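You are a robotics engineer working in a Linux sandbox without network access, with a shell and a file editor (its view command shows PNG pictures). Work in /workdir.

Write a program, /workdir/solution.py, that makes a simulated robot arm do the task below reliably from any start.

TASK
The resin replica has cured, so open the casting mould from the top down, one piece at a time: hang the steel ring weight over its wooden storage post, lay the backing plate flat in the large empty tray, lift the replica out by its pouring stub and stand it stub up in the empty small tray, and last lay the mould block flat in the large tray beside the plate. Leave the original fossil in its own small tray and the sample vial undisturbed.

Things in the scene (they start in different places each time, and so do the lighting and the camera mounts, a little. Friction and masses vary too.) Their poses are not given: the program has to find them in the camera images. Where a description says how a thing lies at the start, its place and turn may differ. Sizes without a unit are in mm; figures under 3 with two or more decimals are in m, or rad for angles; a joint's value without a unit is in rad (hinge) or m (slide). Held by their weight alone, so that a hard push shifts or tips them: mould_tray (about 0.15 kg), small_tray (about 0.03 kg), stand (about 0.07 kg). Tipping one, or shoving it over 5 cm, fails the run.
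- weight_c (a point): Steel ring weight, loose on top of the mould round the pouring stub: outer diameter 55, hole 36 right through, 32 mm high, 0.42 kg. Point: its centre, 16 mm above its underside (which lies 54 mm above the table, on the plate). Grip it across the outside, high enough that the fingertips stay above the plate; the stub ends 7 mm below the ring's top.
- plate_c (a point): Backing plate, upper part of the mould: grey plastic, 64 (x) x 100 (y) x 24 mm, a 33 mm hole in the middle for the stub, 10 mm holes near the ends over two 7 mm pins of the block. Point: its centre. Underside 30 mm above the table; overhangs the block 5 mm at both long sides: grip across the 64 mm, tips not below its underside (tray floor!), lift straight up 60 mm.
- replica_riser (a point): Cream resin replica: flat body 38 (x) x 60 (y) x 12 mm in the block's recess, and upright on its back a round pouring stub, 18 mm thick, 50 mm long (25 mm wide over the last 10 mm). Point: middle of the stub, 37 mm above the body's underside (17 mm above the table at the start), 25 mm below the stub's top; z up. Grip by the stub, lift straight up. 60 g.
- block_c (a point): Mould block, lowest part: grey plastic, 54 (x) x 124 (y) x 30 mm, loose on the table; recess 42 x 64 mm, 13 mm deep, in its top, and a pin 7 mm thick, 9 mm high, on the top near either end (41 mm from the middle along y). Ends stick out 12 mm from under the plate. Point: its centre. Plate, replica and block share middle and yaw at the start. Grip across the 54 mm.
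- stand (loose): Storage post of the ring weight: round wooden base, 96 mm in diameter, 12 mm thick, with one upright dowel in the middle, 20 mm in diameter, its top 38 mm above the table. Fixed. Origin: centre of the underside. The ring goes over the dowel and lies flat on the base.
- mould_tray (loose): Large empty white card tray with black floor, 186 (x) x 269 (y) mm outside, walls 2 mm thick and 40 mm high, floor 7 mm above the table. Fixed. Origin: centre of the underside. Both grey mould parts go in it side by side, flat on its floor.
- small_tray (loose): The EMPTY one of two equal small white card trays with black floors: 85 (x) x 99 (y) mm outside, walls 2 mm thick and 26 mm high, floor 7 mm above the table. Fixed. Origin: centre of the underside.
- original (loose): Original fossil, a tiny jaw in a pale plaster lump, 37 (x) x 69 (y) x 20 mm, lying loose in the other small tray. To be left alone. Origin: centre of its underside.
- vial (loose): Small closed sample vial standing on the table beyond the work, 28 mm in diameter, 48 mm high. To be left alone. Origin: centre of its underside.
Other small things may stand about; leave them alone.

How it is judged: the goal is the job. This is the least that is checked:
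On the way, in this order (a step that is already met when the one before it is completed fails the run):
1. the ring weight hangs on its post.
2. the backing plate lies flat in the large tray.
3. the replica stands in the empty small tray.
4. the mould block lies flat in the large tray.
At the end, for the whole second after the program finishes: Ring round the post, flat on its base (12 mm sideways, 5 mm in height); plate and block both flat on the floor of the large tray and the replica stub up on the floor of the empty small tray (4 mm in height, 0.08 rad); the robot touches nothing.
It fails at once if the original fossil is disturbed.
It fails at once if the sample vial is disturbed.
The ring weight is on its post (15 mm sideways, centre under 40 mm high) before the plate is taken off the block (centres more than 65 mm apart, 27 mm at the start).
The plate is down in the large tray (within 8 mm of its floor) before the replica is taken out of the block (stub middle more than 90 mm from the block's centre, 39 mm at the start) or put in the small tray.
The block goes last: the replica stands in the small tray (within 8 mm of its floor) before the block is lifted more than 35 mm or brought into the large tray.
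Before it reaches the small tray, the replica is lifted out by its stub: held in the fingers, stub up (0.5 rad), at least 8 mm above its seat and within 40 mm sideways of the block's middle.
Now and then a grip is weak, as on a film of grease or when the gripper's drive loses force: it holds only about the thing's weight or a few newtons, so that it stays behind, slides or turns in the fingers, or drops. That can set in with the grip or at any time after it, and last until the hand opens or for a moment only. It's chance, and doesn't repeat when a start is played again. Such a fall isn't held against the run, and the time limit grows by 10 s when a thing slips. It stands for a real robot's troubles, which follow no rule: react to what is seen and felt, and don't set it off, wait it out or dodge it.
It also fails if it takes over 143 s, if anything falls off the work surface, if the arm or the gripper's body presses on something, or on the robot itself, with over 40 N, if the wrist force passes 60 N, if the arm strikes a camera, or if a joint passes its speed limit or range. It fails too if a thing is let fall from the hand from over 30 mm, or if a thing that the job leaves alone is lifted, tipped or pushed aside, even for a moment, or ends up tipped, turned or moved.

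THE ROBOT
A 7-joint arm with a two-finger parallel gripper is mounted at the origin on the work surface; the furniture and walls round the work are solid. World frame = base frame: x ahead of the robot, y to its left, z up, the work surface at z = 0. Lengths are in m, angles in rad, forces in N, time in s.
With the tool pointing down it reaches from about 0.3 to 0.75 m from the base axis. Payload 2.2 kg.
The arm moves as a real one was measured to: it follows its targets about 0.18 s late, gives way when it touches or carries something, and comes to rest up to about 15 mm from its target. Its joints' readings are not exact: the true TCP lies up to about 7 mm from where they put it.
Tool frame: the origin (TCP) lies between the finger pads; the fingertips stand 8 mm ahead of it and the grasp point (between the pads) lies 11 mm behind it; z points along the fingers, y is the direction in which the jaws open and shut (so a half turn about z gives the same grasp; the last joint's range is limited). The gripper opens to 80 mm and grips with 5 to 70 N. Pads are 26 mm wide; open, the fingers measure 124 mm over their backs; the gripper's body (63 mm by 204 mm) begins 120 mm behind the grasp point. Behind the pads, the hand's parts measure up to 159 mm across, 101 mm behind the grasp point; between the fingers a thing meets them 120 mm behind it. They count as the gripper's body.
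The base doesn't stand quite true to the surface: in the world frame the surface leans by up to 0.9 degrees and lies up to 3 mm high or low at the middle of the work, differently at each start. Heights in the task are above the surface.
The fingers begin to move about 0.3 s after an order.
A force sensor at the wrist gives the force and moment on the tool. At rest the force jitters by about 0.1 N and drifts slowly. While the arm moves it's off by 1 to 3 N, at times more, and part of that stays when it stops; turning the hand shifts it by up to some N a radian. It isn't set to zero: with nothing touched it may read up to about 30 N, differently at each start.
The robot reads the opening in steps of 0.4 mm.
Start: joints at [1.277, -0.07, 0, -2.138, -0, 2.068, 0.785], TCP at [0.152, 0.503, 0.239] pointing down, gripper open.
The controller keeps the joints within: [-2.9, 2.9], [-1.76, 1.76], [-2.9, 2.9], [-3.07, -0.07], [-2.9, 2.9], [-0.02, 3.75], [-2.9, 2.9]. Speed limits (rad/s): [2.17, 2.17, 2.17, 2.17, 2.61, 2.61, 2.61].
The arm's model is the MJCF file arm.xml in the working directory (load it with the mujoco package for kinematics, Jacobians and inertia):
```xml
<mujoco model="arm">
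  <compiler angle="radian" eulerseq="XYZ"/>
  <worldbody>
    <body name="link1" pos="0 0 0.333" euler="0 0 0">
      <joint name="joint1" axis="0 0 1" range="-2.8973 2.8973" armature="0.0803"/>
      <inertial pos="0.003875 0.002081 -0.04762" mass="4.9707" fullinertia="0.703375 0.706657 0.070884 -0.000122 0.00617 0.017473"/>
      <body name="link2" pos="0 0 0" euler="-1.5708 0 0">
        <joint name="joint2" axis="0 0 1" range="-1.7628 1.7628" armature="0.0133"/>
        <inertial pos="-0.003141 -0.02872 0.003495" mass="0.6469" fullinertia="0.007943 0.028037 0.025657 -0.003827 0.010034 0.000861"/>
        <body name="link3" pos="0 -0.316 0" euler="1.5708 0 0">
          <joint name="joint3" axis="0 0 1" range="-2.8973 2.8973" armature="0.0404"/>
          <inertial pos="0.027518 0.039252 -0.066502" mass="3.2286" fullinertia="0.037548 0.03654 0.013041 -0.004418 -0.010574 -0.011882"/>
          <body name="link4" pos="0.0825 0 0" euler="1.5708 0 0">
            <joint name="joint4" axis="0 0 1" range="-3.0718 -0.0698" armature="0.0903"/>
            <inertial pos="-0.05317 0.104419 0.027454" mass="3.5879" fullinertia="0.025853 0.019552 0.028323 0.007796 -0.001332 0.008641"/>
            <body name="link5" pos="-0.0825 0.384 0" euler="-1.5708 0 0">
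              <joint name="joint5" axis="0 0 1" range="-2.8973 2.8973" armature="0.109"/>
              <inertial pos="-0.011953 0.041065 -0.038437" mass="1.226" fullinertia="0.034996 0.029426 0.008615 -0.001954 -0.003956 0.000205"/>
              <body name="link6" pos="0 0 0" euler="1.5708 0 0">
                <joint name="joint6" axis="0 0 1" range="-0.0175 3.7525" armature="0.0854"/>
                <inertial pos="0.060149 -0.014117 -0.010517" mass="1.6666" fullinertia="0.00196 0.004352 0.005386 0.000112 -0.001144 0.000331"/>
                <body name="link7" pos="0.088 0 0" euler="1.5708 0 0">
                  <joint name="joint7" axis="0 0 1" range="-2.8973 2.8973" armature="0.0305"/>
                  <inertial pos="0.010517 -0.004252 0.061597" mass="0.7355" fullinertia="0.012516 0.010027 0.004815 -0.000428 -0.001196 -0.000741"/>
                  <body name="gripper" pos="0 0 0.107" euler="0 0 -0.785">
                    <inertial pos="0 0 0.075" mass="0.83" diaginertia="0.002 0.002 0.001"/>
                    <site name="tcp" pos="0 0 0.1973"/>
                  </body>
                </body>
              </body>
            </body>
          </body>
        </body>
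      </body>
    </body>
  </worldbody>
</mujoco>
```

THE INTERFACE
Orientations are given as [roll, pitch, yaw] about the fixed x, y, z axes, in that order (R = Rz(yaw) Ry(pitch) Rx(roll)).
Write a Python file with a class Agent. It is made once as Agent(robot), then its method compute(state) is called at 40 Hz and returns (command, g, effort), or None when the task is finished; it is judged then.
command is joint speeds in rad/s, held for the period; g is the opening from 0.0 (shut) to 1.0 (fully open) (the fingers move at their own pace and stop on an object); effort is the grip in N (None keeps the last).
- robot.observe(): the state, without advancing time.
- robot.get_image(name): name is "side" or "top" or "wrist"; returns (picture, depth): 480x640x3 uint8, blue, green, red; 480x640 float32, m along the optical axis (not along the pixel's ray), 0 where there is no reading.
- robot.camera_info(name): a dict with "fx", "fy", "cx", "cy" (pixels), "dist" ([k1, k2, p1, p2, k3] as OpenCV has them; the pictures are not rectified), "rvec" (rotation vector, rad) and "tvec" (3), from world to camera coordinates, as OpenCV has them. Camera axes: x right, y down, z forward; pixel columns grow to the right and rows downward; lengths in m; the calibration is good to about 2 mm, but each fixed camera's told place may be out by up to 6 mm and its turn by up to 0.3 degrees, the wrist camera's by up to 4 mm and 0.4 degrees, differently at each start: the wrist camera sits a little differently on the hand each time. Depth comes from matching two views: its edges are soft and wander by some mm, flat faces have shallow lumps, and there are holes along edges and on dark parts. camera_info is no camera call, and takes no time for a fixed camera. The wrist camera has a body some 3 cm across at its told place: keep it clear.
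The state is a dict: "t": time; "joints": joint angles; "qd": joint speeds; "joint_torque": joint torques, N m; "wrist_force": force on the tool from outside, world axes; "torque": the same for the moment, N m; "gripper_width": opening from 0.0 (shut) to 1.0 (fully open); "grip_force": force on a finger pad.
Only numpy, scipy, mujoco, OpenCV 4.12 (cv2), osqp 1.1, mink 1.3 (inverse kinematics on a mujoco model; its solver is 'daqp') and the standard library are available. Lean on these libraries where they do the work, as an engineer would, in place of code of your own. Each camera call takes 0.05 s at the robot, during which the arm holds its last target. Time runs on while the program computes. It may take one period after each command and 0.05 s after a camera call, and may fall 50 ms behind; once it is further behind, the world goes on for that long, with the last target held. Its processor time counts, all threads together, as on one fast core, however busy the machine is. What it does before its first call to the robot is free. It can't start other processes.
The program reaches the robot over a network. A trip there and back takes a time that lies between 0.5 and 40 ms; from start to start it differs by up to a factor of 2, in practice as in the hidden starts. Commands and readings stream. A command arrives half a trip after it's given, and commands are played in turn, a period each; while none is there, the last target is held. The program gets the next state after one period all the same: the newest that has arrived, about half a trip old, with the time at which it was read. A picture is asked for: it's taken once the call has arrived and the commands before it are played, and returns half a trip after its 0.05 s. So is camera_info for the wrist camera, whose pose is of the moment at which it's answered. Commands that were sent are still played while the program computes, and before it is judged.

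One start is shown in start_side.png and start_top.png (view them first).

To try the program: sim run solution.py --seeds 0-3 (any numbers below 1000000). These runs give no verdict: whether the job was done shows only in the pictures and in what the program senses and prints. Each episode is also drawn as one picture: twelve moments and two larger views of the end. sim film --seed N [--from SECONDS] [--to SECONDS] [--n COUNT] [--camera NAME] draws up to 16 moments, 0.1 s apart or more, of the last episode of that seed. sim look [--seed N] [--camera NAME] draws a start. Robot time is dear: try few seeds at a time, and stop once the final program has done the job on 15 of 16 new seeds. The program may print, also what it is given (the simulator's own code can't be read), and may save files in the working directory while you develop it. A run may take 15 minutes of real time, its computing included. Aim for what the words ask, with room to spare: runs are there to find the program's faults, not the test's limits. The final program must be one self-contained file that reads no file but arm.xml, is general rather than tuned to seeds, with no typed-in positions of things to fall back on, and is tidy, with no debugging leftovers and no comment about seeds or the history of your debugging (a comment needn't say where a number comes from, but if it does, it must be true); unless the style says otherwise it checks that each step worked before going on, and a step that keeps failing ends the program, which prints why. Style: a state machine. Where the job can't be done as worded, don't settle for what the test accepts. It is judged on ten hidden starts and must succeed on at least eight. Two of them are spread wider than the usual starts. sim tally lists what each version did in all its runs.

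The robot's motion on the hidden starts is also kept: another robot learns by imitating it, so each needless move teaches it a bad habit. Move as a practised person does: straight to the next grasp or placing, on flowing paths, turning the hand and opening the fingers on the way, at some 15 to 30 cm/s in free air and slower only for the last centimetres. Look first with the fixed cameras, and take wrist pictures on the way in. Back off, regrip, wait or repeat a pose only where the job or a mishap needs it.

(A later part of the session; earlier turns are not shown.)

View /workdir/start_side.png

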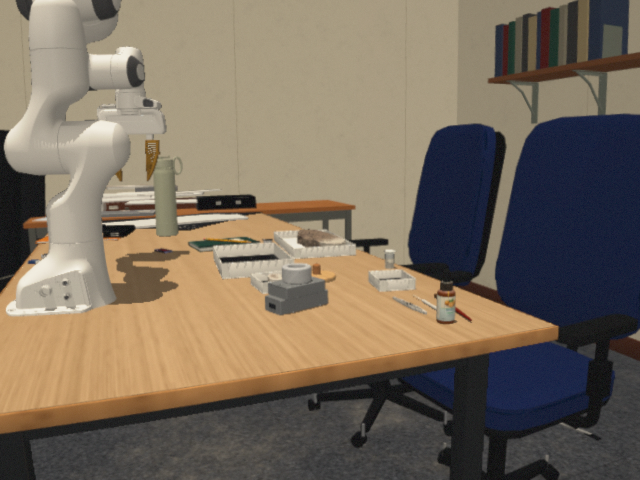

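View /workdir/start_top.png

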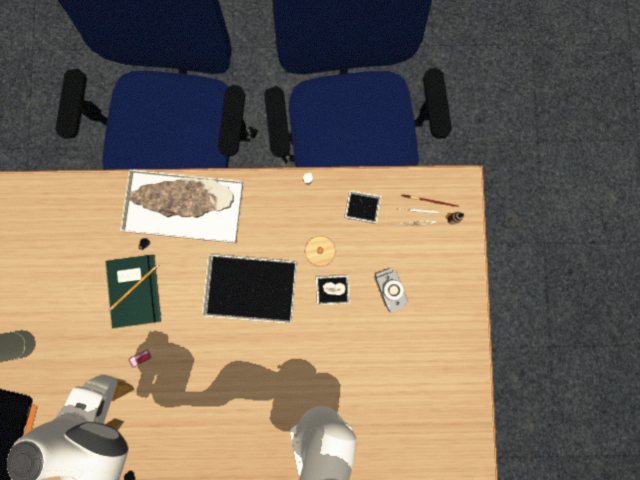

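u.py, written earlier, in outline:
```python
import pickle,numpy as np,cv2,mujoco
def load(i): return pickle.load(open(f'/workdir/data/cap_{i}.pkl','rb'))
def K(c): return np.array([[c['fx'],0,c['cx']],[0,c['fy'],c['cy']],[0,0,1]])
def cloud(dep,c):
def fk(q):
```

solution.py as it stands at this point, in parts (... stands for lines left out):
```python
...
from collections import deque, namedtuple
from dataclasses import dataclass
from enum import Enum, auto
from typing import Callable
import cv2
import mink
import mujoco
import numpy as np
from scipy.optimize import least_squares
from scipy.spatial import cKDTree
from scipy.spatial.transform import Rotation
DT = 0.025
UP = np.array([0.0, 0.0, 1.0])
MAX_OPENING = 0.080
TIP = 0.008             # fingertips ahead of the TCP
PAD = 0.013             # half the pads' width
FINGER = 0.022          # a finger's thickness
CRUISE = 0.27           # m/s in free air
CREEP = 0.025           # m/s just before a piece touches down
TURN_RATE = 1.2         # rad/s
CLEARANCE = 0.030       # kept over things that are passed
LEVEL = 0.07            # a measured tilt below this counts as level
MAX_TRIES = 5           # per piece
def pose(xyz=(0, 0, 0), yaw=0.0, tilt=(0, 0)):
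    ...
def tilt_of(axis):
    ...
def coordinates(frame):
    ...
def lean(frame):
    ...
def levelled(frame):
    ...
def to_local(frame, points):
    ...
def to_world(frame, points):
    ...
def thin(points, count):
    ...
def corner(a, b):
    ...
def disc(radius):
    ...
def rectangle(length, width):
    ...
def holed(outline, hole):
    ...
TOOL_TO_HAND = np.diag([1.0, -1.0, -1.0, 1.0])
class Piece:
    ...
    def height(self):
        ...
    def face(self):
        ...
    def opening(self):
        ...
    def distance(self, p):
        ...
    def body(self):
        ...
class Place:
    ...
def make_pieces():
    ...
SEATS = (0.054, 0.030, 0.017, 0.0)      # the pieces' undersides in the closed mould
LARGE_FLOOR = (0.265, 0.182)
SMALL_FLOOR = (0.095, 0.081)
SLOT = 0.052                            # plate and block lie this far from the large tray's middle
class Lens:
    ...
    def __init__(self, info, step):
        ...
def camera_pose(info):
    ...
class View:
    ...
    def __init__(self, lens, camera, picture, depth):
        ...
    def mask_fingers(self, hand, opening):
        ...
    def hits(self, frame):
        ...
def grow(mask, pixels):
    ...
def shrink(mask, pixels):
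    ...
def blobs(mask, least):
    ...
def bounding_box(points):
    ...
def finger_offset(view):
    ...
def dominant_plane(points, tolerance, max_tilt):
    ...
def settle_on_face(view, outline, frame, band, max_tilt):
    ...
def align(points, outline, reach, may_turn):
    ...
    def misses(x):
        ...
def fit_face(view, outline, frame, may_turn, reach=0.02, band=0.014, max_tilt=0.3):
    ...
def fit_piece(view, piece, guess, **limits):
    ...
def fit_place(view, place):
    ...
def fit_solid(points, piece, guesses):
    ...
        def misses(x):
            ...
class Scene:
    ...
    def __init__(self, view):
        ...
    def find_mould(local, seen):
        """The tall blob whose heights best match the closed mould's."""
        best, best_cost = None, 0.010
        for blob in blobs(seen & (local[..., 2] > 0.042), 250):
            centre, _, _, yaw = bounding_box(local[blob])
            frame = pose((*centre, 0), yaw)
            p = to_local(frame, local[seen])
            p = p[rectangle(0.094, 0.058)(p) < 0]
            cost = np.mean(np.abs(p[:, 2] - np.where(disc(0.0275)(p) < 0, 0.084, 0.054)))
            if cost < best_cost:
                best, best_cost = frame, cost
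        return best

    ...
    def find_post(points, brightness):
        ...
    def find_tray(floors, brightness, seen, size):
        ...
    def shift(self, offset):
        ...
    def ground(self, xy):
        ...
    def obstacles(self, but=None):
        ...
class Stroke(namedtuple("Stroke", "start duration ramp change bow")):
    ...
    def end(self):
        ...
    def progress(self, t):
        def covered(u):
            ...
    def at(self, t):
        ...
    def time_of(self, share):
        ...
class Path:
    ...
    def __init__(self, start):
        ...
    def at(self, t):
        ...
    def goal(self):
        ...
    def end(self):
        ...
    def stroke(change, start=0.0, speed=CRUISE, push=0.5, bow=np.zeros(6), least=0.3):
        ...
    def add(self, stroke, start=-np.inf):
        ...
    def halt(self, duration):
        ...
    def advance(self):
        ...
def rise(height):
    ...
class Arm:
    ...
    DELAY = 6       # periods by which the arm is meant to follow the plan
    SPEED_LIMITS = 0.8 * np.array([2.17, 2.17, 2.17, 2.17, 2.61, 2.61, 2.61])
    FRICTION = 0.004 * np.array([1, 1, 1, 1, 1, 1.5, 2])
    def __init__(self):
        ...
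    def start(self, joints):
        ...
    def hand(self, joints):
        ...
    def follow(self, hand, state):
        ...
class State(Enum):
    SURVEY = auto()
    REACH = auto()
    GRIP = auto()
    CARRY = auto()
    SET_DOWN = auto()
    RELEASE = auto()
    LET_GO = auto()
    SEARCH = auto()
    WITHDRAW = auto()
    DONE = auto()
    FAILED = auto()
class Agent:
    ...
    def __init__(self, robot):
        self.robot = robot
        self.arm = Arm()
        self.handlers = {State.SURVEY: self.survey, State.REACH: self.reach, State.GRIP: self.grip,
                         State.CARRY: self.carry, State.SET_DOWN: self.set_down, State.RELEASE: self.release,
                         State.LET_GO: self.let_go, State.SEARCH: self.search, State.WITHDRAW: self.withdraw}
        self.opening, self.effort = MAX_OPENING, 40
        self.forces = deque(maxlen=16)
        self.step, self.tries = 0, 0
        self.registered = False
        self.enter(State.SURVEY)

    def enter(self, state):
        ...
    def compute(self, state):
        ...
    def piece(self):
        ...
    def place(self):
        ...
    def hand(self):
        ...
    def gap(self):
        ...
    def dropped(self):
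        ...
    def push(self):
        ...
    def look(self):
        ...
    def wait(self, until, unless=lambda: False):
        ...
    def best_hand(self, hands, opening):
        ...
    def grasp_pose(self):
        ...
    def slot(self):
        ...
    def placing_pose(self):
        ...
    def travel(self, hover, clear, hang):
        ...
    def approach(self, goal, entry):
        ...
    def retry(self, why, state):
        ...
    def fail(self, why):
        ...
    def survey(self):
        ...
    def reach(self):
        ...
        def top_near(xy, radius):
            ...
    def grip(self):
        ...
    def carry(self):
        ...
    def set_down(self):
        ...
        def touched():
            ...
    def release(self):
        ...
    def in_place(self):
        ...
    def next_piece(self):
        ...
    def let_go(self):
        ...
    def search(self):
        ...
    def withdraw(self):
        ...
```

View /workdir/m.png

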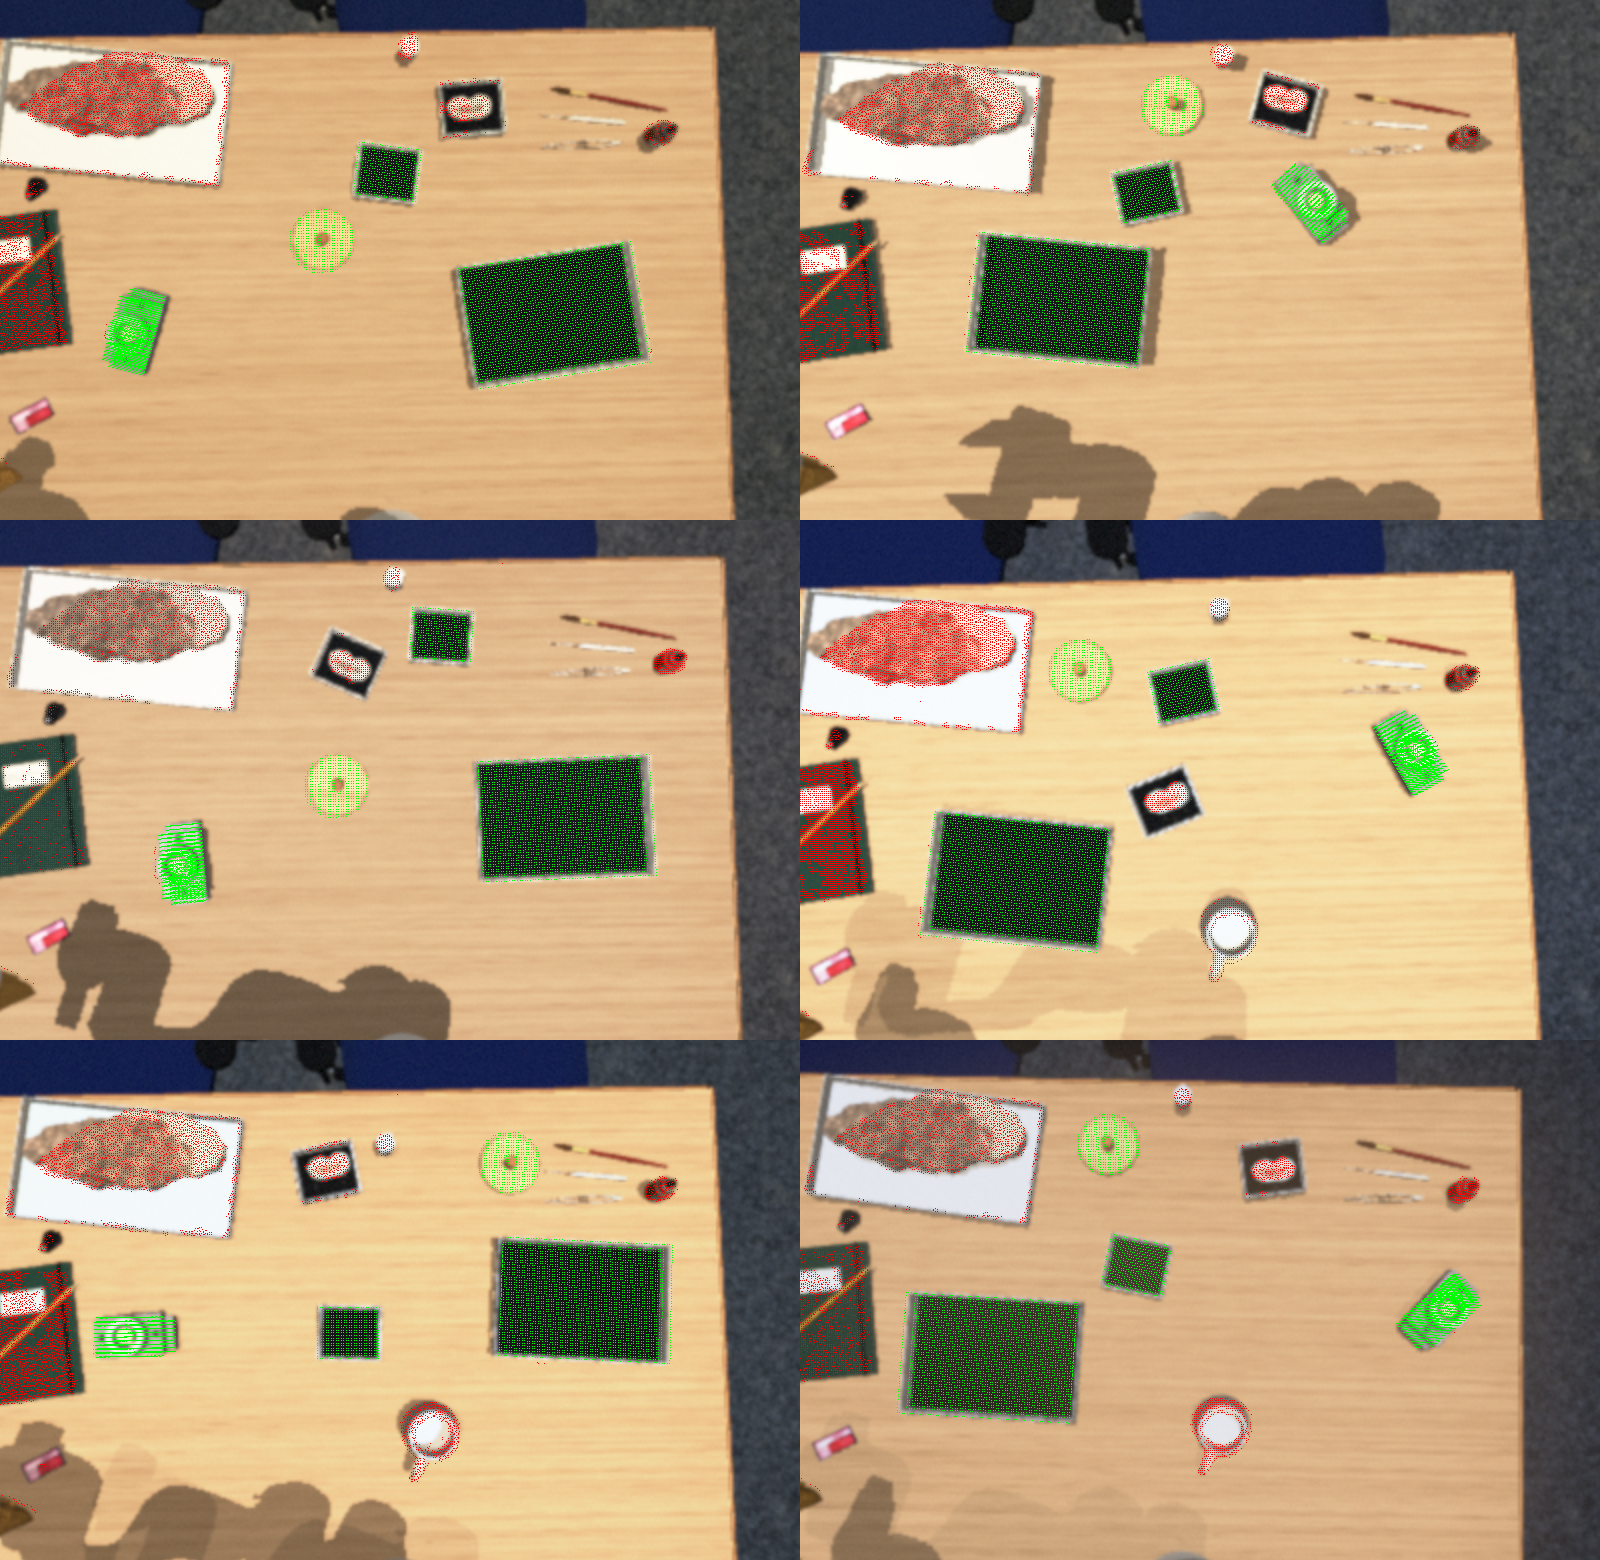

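```bash
cd /workdir; python - <<'E'
s=open('solution.py').read()
s=s.replace("""            centre, _, _, yaw = bounding_box(local[blob])
            frame = pose((*centre, 0), yaw)
            p = to_local(frame, local[seen])""","""            long_axis = np.linalg.eigh(np.cov(local[blob][:, :2].T))[1][:, 1]
            frame = pose((*bounding_box(local[blob])[0], 0), np.arctan2(long_axis[1], long_axis[0]))
            p = to_local(frame, local[seen])""")
s=s.replace("""        self.robot = robot
        self.arm = Arm()""","""        cv2.setNumThreads(1)
        self.robot = robot
        self.arm = Arm()""")
open('solution.py','w').write(s)
E
cat > devtail.py <<'E'

import pickle,time,hashlib
np.set_printoptions(precision=1,suppress=True,linewidth=200)
_Base=Agent
def _c(f): x=coordinates(f);return np.r_[x[:3]*1000,np.degrees(x[3:])]
def _wrap(name,guess):
    f=globals()[name]
    def g(*a,**k):
        t=time.process_time();g0=guess(a).copy();r=f(*a,**k)
        if VERBOSE or r is None: print('   ',name,a[1].name,'None' if r is None else (np.r_[(r[:3,3]-g0[:3,3])*1000,(_c(r)[3]-_c(g0)[3]+180)%360-180,_c(r)[4:]]),'%.0fms'%((time.process_time()-t)*1e3))
        return r
    globals()[name]=g
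_wrap('fit_piece',lambda a:a[2]);_wrap('fit_place',lambda a:a[1].pose)
class _Rec:
    def __init__(s,r,ag): s.r=r;s.ag=ag
    def observe(s): return s.r.observe()
    def camera_info(s,n):
        c=s.r.camera_info(n);s.ag.infos[n]=c;return c
    def get_image(s,n):
        r=s.r.get_image(n);s.ag.pics.append(dict(n=n,im=r[0],dep=r[1],t=s.ag.sensed['t'],state=s.ag.state.name,step=s.ag.step));return r
class Agent(_Base):
    def __init__(s,robot):
        s.log=[];s.pics=[];s.infos={};s.ev=[];s.inj=None;super().__init__(_Rec(robot,s))
    def enter(s,st):
        if hasattr(s,'sensed'):
            s.ev.append((s.sensed['t'],st.name,s.step))
            if VERBOSE or s.tries: print('%.2f'%s.sensed['t'],st.name,s.step,'hand',_c(s.hand),'err',(_c(s.hand)[:3]-s.path.goal[:3]*1000),'gap %.1f grip %.1f'%(s.gap*1000,s.sensed['grip_force']))
        super().enter(st)
    def look(s):
        v,h=super().look();s.pics[-1].update(cam=v.camera,hand=h,gap=s.gap,poses=[t.pose.copy() for t in s.scene.pieces+s.scene.places],others=s.scene.others.copy(),table=s.scene.table.copy());return v,h
    def compute(s,st):
        t=time.process_time()
        try: r=super().compute(st)
        except Exception:
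            import traceback;print(traceback.format_exc());r=None
        if r is not None:
            r=inject(s,st,r)
            s.log.append(dict(st=st,x=s.path.at(s.path.t),cmd=r[0],g=r[1],cpu=time.process_time()-t,state=s.state.name,step=s.step))
        else:
            s.robot.get_image('top');s.robot.get_image('wrist')
            h=hashlib.md5(repr(s.infos['top']['tvec']).encode()).hexdigest()[:6]
            pickle.dump(dict(log=s.log,pics=s.pics,infos=s.infos,ev=s.ev,mount=s.mount),open(f'/workdir/data/run_{h}.pkl','wb'))
            print('id',h,'t %.1f'%st['t'],'final rel:',*[_c(np.linalg.inv(pl.pose)@p.pose)[[0,1,2,4,5]] for p,pl in zip(s.scene.pieces,[s.scene.places[k] for k in(0,1,2,1)])])
        return r
def inject(s,st,r): return r
E
cat > mk.sh <<'E'
#!/bin/bash
# mk.sh verbose [extra file]
(cat solution.py; echo "VERBOSE=$1"; cat devtail.py $2) > dev.py
E
chmod +x mk.sh; ./mk.sh 1; sim run dev.py --seeds 1-2
```

```text
seed 1: ran (39.91 s, 0.36 s of it while the program computed)
  peaks (forces smoothed over 0.04 s; joint_speed as a share of its limit): {'wrist_N': 5.87, 'joint_speed': 0.35}
  printed:
    0.42 REACH 0 hand [152.1 502.8 239.9  73.2   0.1  -0. ] err [ 0. -0.  0.] gap 80.1 grip 0.0
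        fit_piece ring weight [ 8.8 -6.7  1.6  0.   0.  -0.2] 8ms
    3.01 GRIP 0 hand [358.9 384.6  79.2 -15.8  -0.2   0.2] err [0.7 0.4 5.1] gap 76.9 grip 0.0
    3.63 CARRY 0 hand [358.6 385.4  72.4 -15.4  -0.    0.1] err [ 0.5  1.2 -1.7] gap 50.8 grip 50.2
    5.58 SET_DOWN 0 hand [483.1 104.9 123.9 -15.    0.1  -0.4] err [-8.   5.4 30.4] gap 50.8 grip 50.2
        fit_piece ring weight [-1.5 -0.3 -0.6  0.   0.2 -0.4] 8ms
        fit_place storage post [ 3.7 -1.3  1.5  0.  -0.6  0. ] 12ms
    6.69 RELEASE 0 hand [497.7  99.   28.9 -15.    0.    0. ] err [1.4 0.6 1. ] gap 50.8 grip 50.2
        fit_piece ring weight [-0.3 -0.1 -0.5 -0.  -0.2  0.1] 7ms
    7.14 REACH 1 hand [498.4  99.2  29.3 -15.    0.1  -0.1] err [2.1 0.7 1.4] gap 60.9 grip 0.0
        fit_piece backing plate [ 2.2 -1.9  0.  -1.6 -0.1 -0.1] 12ms
    10.09 GRIP 1 hand [361.  381.6  56.4 -17.2  -0.3   0.1] err [ 1.1 -0.7  7.4] gap 80.1 grip 0.0
    10.64 CARRY 1 hand [360.5 382.7  47.8 -17.1  -0.    0. ] err [ 0.6  0.4 -1.3] gap 61.3 grip 40.0
    14.07 SET_DOWN 1 hand [ 377.6 -293.1  121.2    7.3    0.     0. ] err [-1.5  9.3 25.6] gap 61.7 grip 23.1
        fit_piece backing plate [-2.4 -1.  -0.4  1.6  0.3 -0. ] 12ms
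        fit_place large tray [-1.8 -5.6  1.2  0.8 -1.   0.7] 4ms
    15.23 RELEASE 1 hand [ 380.6 -308.7   24.2    6.9   -0.    -0. ] err [ 0.2 -1.7  1. ] gap 61.7 grip 23.1
        fit_piece backing plate [-0.4  0.1  0.7 -0.8 -0.8  0.5] 10ms
    15.68 REACH 2 hand [ 380.7 -308.7   24.     6.8   -0.1   -0.1] err [ 0.3 -1.8  0.8] gap 71.5 grip 0.0
        fit_piece replica [-0.8  0.4  0.1  0.   0.1  0. ] 8ms
    19.93 GRIP 2 hand [359.6 382.4  69.5 -17.3  -0.3   0.2] err [ 0.6 -0.4  6.4] gap 46.9 grip 0.0
    replica: bad grip (14 mm, 30 N)
    20.62 LET_GO 2 hand [359.6 383.5  61.8 -17.2  -0.1   0. ] err [ 0.7  0.8 -1.3] gap 13.7 grip 30.0
    21.85 SEARCH 2 hand [359.6 383.5  61.8 -17.2  -0.1   0. ] err [ 0.7  0.8 -1.3] gap 80.1 grip 0.0
    23.20 REACH 2 hand [357.1 381.9 201.8 -17.1   0.1  -0. ] err [-1.8 -0.9  1.8] gap 80.1 grip 0.0
        fit_piece replica [ 3.2 -0.9 -0.1 -0.  -0.4 -0.8] 6ms
    24.38 GRIP 2 hand [362.5 381.4  68.2 -16.9  -0.2   0.2] err [ 0.3 -0.4  5.1] gap 46.9 grip 0.0
    replica: bad grip (14 mm, 30 N)
    25.07 LET_GO 2 hand [362.5 381.7  62.7 -16.9   0.   -0. ] err [ 0.4 -0.2 -0.3] gap 13.7 grip 30.0
    26.30 SEARCH 2 hand [362.5 381.7  62.7 -16.9   0.   -0. ] err [ 0.4 -0.1 -0.3] gap 80.1 grip 0.0
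    27.65 REACH 2 hand [361.2 380.3 201.7 -16.9   0.   -0. ] err [-1.  -1.5  1.7] gap 80.1 grip 0.0
        fit_piece replica [-1.  -0.4  0.   0.   0.3 -0.8] 6ms
    28.82 GRIP 2 hand [360.9 381.5  68.3 -16.8  -0.2   0.2] err [-0.3  0.   5.3] gap 46.9 grip 0.0
    replica: bad grip (14 mm, 30 N)
    29.52 LET_GO 2 hand [361.  381.7  62.7 -16.8   0.   -0. ] err [-0.1  0.2 -0.4] gap 13.7 grip 30.0
    30.75 SEARCH 2 hand [361.  381.7  62.7 -16.8   0.   -0. ] err [-0.1  0.2 -0.4] gap 80.1 grip 0.0
    32.10 REACH 2 hand [359.8 380.3 201.8 -17.    0.   -0. ] err [-1.3 -1.2  1.8] gap 80.1 grip 0.0
        fit_piece replica [-0.9 -0.3 -0.   0.   0.   0.3] 7ms
    33.27 GRIP 2 hand [360.2 381.   68.3 -17.   -0.2   0.2] err [-0.1 -0.2  5.3] gap 46.9 grip 0.0
    replica: bad grip (14 mm, 30 N)
    33.97 LET_GO 2 hand [360.3 381.3  62.7 -17.    0.   -0. ] err [ 0.   0.1 -0.3] gap 13.7 grip 30.0
    35.19 SEARCH 2 hand [360.3 381.3  62.7 -17.    0.   -0. ] err [ 0.1  0.1 -0.3] gap 80.1 grip 0.0
    36.54 REACH 2 hand [359.  379.9 201.8 -17.    0.   -0. ] err [-1.2 -1.3  1.8] gap 80.1 grip 0.0
        fit_piece replica [ 0.5  0.2 -0.6 -0.   0.9 -0.2] 6ms
    37.72 GRIP 2 hand [360.6 381.4  67.9 -17.   -0.2   0.2] err [-0.1 -0.   5.4] gap 46.9 grip 0.0
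    replica: bad grip (14 mm, 30 N)
    Giving up: 5 tries with the replica failed.
    38.42 FAILED 2 hand [360.7 381.5  62.1 -17.    0.   -0. ] err [ 0.   0.1 -0.3] gap 13.7 grip 30.0
    id ba09af t 38.4 final rel: [ 1.8  0.6 -0.8  0.4  0.1] [-53.7   0.3  -0.2  -0.3  -0.1] [341.4 292.5  14.2  -0.1  -1. ] [633.5 -84.    5.1  -0.9  -0.9]
seed 2: ran (39.33 s, 0.23 s of it while the program computed)
  peaks (forces smoothed over 0.04 s; joint_speed as a share of its limit): {'wrist_N': 6.27, 'joint_speed': 0.39}
  printed:
    0.36 REACH 0 hand [152.1 502.8 239.9  73.2   0.1  -0. ] err [ 0. -0. -0.] gap 80.1 grip 0.0
        fit_piece ring weight [ 2.1 -5.6  1.3  0.  -0.6 -0.9] 7ms
    4.58 GRIP 0 hand [ 552.9 -190.3   74.    33.2    0.2    0.4] err [ 1.2 -0.4  4.3] gap 76.9 grip 0.0
    5.21 CARRY 0 hand [ 552.9 -190.1   68.3   33.3    0.1    0.1] err [ 1.2 -0.1 -1.4] gap 51.2 grip 50.0
    6.98 SET_DOWN 0 hand [709.8  18.1 117.1  30.2   0.1   0.1] err [-7.  -5.6 21.1] gap 51.2 grip 50.0
        fit_piece ring weight [ 0.9 -0.6 -0.3 -0.  -0.5 -0.6] 12ms
        fit_place storage post [ 1.2  0.  -0.3  0.  -0.3 -0.9] 8ms
    8.12 RELEASE 0 hand [718.2  23.7  29.9  30.   -0.1   0. ] err [ 1.  -0.6  1. ] gap 51.2 grip 50.0
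        fit_piece ring weight [-0.8  0.1 -1.8  0.   0.  -0.7] 7ms
    8.54 REACH 1 hand [719.3  23.9  31.6  30.   -0.   -0.2] err [ 2.2 -0.4  2.7] gap 59.4 grip 0.0
        fit_piece backing plate [-0.7 -0.6  0.   1.6 -0.6 -0.9] 8ms
    11.30 GRIP 1 hand [ 550.2 -189.    51.9   34.9    0.1    0.1] err [-1.   1.3  7.2] gap 80.1 grip 0.0
    11.85 CARRY 1 hand [ 551.2 -189.7   44.1   34.8    0.    -0. ] err [ 0.1  0.6 -0.6] gap 61.3 grip 40.0
    14.50 SET_DOWN 1 hand [418.6 249.2 121.2  -6.5   0.2  -0.3] err [ -1.5 -10.6  23.1] gap 61.3 grip 40.0
        fit_piece backing plate [ 1.5 -1.  -0.1  0.8 -0.6 -0.7] 8ms
        fit_place large tray [ 0.2  3.3 -0.9  0.4  0.1 -1.1] 4ms
    15.68 RELEASE 1 hand [420.6 264.8  25.3  -7.8   0.   -0.1] err [2.  0.5 1. ] gap 61.3 grip 40.0
        fit_piece backing plate [ 0.2  0.4 -0.4 -0.8  0.4 -1. ] 11ms
    16.10 REACH 2 hand [420.8 264.9  25.2  -7.8   0.1  -0.2] err [2.2 0.6 1. ] gap 69.9 grip 0.0
        fit_piece replica [ 1.  -1.7  0.2  0.  -1.2 -1.1] 7ms
    19.53 GRIP 2 hand [ 553.5 -191.6   64.9   35.1    0.2    0.3] err [1.  0.4 6. ] gap 46.9 grip 0.0
    replica: bad grip (15 mm, 30 N)
    20.21 LET_GO 2 hand [ 553.5 -191.9   58.3   35.1    0.1    0. ] err [ 1.1  0.1 -0.7] gap 14.8 grip 30.0
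    21.43 SEARCH 2 hand [ 553.6 -192.    58.3   35.     0.1   -0. ] err [ 1.1  0.  -0.7] gap 80.1 grip 0.0
    22.81 REACH 2 hand [ 550.8 -192.   201.    35.     0.    -0. ] err [-1.7 -0.   1. ] gap 80.1 grip 0.0
        fit_piece replica [ 2.3 -5.7 -0.3  0.  -1.4 -1.6] 7ms
    23.96 GRIP 2 hand [ 554.8 -197.4   64.4   34.7   -0.     0.2] err [0.1 0.2 5.7] gap 46.9 grip 0.0
    replica: bad grip (15 mm, 30 N)
    24.63 LET_GO 2 hand [ 554.9 -197.8   58.9   34.6   -0.1    0. ] err [ 0.1 -0.1  0.2] gap 14.8 grip 30.0
    25.86 SEARCH 2 hand [ 554.9 -197.8   58.9   34.6   -0.1   -0. ] err [ 0.1 -0.1  0.2] gap 80.1 grip 0.0
    27.23 REACH 2 hand [ 553.5 -197.1  200.9   34.7   -0.    -0. ] err [-1.3  0.6  0.9] gap 80.1 grip 0.0
        fit_piece replica [ 3.2 -2.7 -0.1  0.   0.4 -1.5] 8ms
    28.39 GRIP 2 hand [ 558.  -200.4   64.3   34.8    0.1    0.2] err [-0.  -0.1  5.7] gap 46.9 grip 0.0
    replica: bad grip (15 mm, 30 N)
    29.07 LET_GO 2 hand [ 558.3 -200.1   58.9   34.9    0.    -0. ] err [0.2 0.3 0.2] gap 14.8 grip 30.0
    30.29 SEARCH 2 hand [ 558.2 -200.2   58.9   34.8    0.    -0. ] err [0.2 0.2 0.3] gap 80.1 grip 0.0
    31.67 REACH 2 hand [ 556.7 -199.8  200.9   34.8   -0.    -0. ] err [-1.3  0.6  0.9] gap 80.1 grip 0.0
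        fit_piece replica [ 1.3 -4.9 -0.  -0.  -1.2 -0.5] 7ms
    32.83 GRIP 2 hand [ 559.2 -205.6   64.3   34.8    0.1    0.2] err [-0.1 -0.3  5.7] gap 46.9 grip 0.0
    replica: bad grip (15 mm, 30 N)
    33.50 LET_GO 2 hand [ 559.4 -205.6   58.9   34.8    0.    -0. ] err [ 0.  -0.3  0.3] gap 14.8 grip 30.0
    34.73 SEARCH 2 hand [ 559.4 -205.6   58.9   34.8    0.    -0. ] err [ 0.1 -0.3  0.3] gap 80.1 grip 0.0
    36.10 REACH 2 hand [ 557.9 -205.1  200.9   34.8    0.    -0. ] err [-1.4  0.2  0.9] gap 80.1 grip 0.0
        fit_piece replica [ 4.3 -3.2  0.1  0.  -0.7 -1.9] 7ms
    37.25 GRIP 2 hand [ 564.  -207.5   64.2   34.9    0.1    0.2] err [0.4 1.  5.5] gap 46.9 grip 0.0
    replica: bad grip (15 mm, 30 N)
    Giving up: 5 tries with the replica failed.
    37.92 FAILED 2 hand [ 563.8 -208.4   59.    34.8   -0.    -0. ] err [0.2 0.2 0.3] gap 14.8 grip 30.0
    id ba09af t 37.9 final rel: [ 1.4 -0.3 -0.2  0.3  0.3] [53.3 -2.3  0.1  0.2 -0.2] [-269.9   64.5    6.6   -1.8    1. ] [-382.7 -184.8  -11.8    1.1    0.3]
seed 1 drawn, picture: /workdir/pics/film_10_1.png
seed 2 drawn, picture: /workdir/pics/film_10_2.png
2 run
```

```bash
cd /workdir; sed -i "s/repr(s.infos\['top'\]\['tvec'\]).encode()/np.asarray(s.infos['top']['tvec']).tobytes()/" devtail.py; sim film --seed 2 --from 19.4 --to 21.0 --n 12 --camera wrist
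cat > pl.py <<'E'
from u import *
import sys
r=pickle.load(open(f'data/run_{sys.argv[1]}.pkl','rb'));log=r['log']
a,b=(float(sys.argv[2]),float(sys.argv[3])) if len(sys.argv)>2 else (0,999)
log=[l for l in log if a<=l['st']['t']<=b]
t=np.array([l['st']['t'] for l in log]);p=np.array([fk(l['st']['joints'])[0] for l in log]);x=np.array([l['x'] for l in log])
g=lambda k:np.array([l['st'][k] for l in log])
v=np.gradient(p,axis=0)/np.maximum(np.gradient(t),.01)[:,None]
cv2.imwrite('m.png',plot([('z',t,np.c_[p[:,2],x[:,2]]*1000),('vel',t,np.c_[v,np.linalg.norm(v,axis=1)]),('err',t[6:],(p[6:]-x[:-6,:3])*1000),('F',t,g('wrist_force')-g('wrist_force')[0]),('grip',t,np.c_[g('gripper_width')*80,g('grip_force')]),('cmd',t,[l['cmd'] for l in log]),('cpu',t,[l['cpu']*1e3 for l in log])],w=1800,h=210))
E
python pl.py ba09af 0 25
```

View /workdir/m.png

```text
picture: /workdir/pics/part_0_2.png
```

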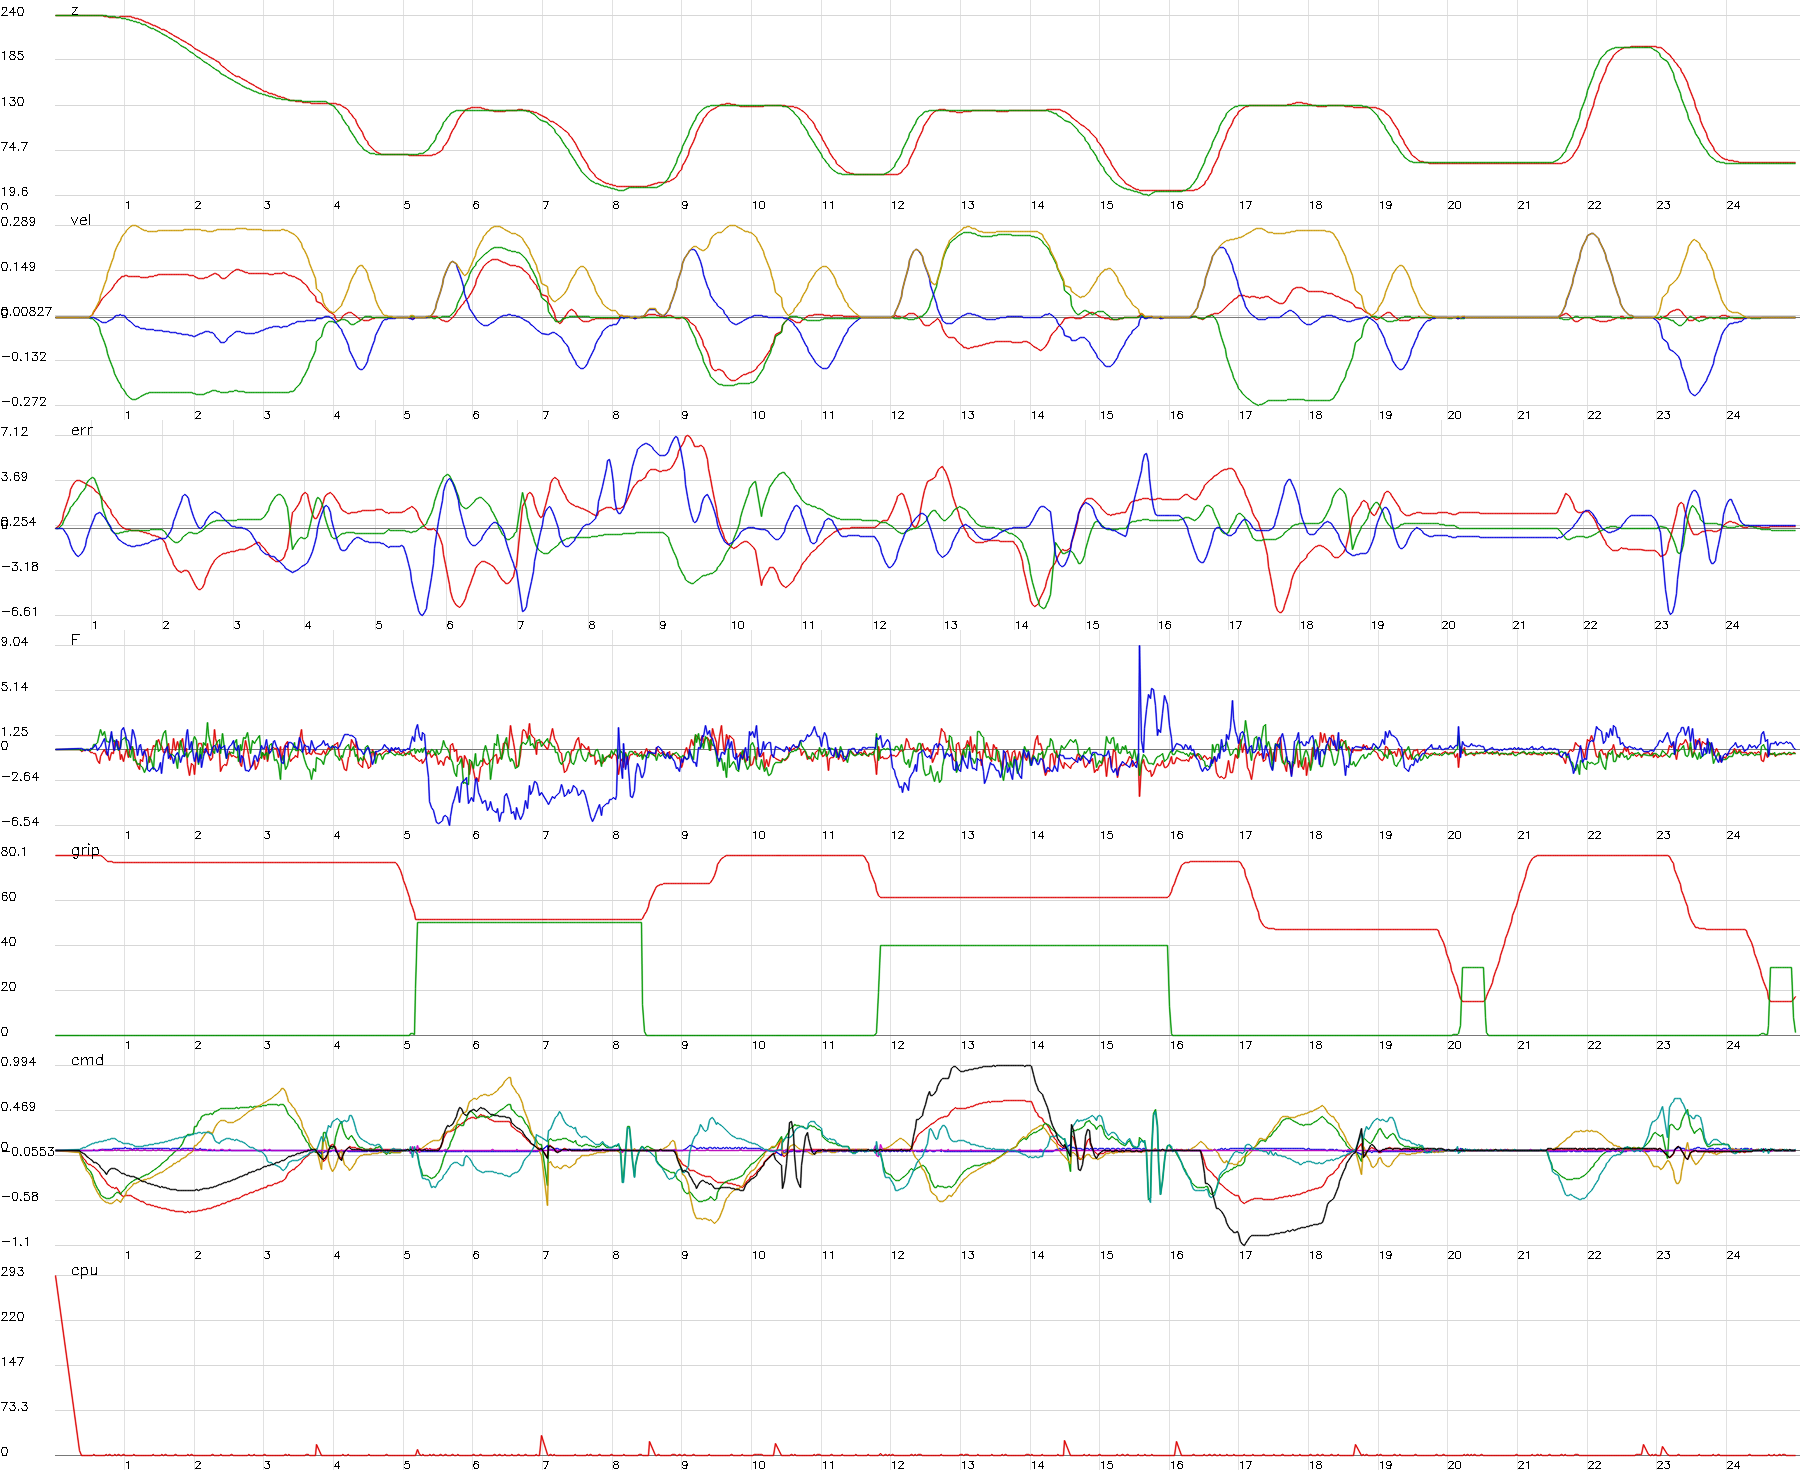

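View /workdir/pics/part_0_2.png

```bash
cd /workdir; cat > pv.py <<'E'
from u import *
import sys
r=pickle.load(open(f'data/run_{sys.argv[1]}.pkl','rb'))
P=[p for p in r['pics'] if p['n']=='wrist'][1:]
a,b=(int(sys.argv[2]),int(sys.argv[3])) if len(sys.argv)>2 else (0,12)
o=[]
for p in P[a:b]:
    I=p['im'].copy();I[p['dep']==0]=(255,0,255);cv2.putText(I,'%s %d %.1f'%(p['state'],p['step'],p['t']),(5,25),0,.8,(255,255,255),2);o.append(I)
while len(o)%3:o.append(o[0]*0)
cv2.imwrite('m2.png',np.vstack([np.hstack(o[i:i+3]) for i in range(0,len(o),3)]))
E
python pv.py ba09af 0 12
```

View /workdir/m2.png

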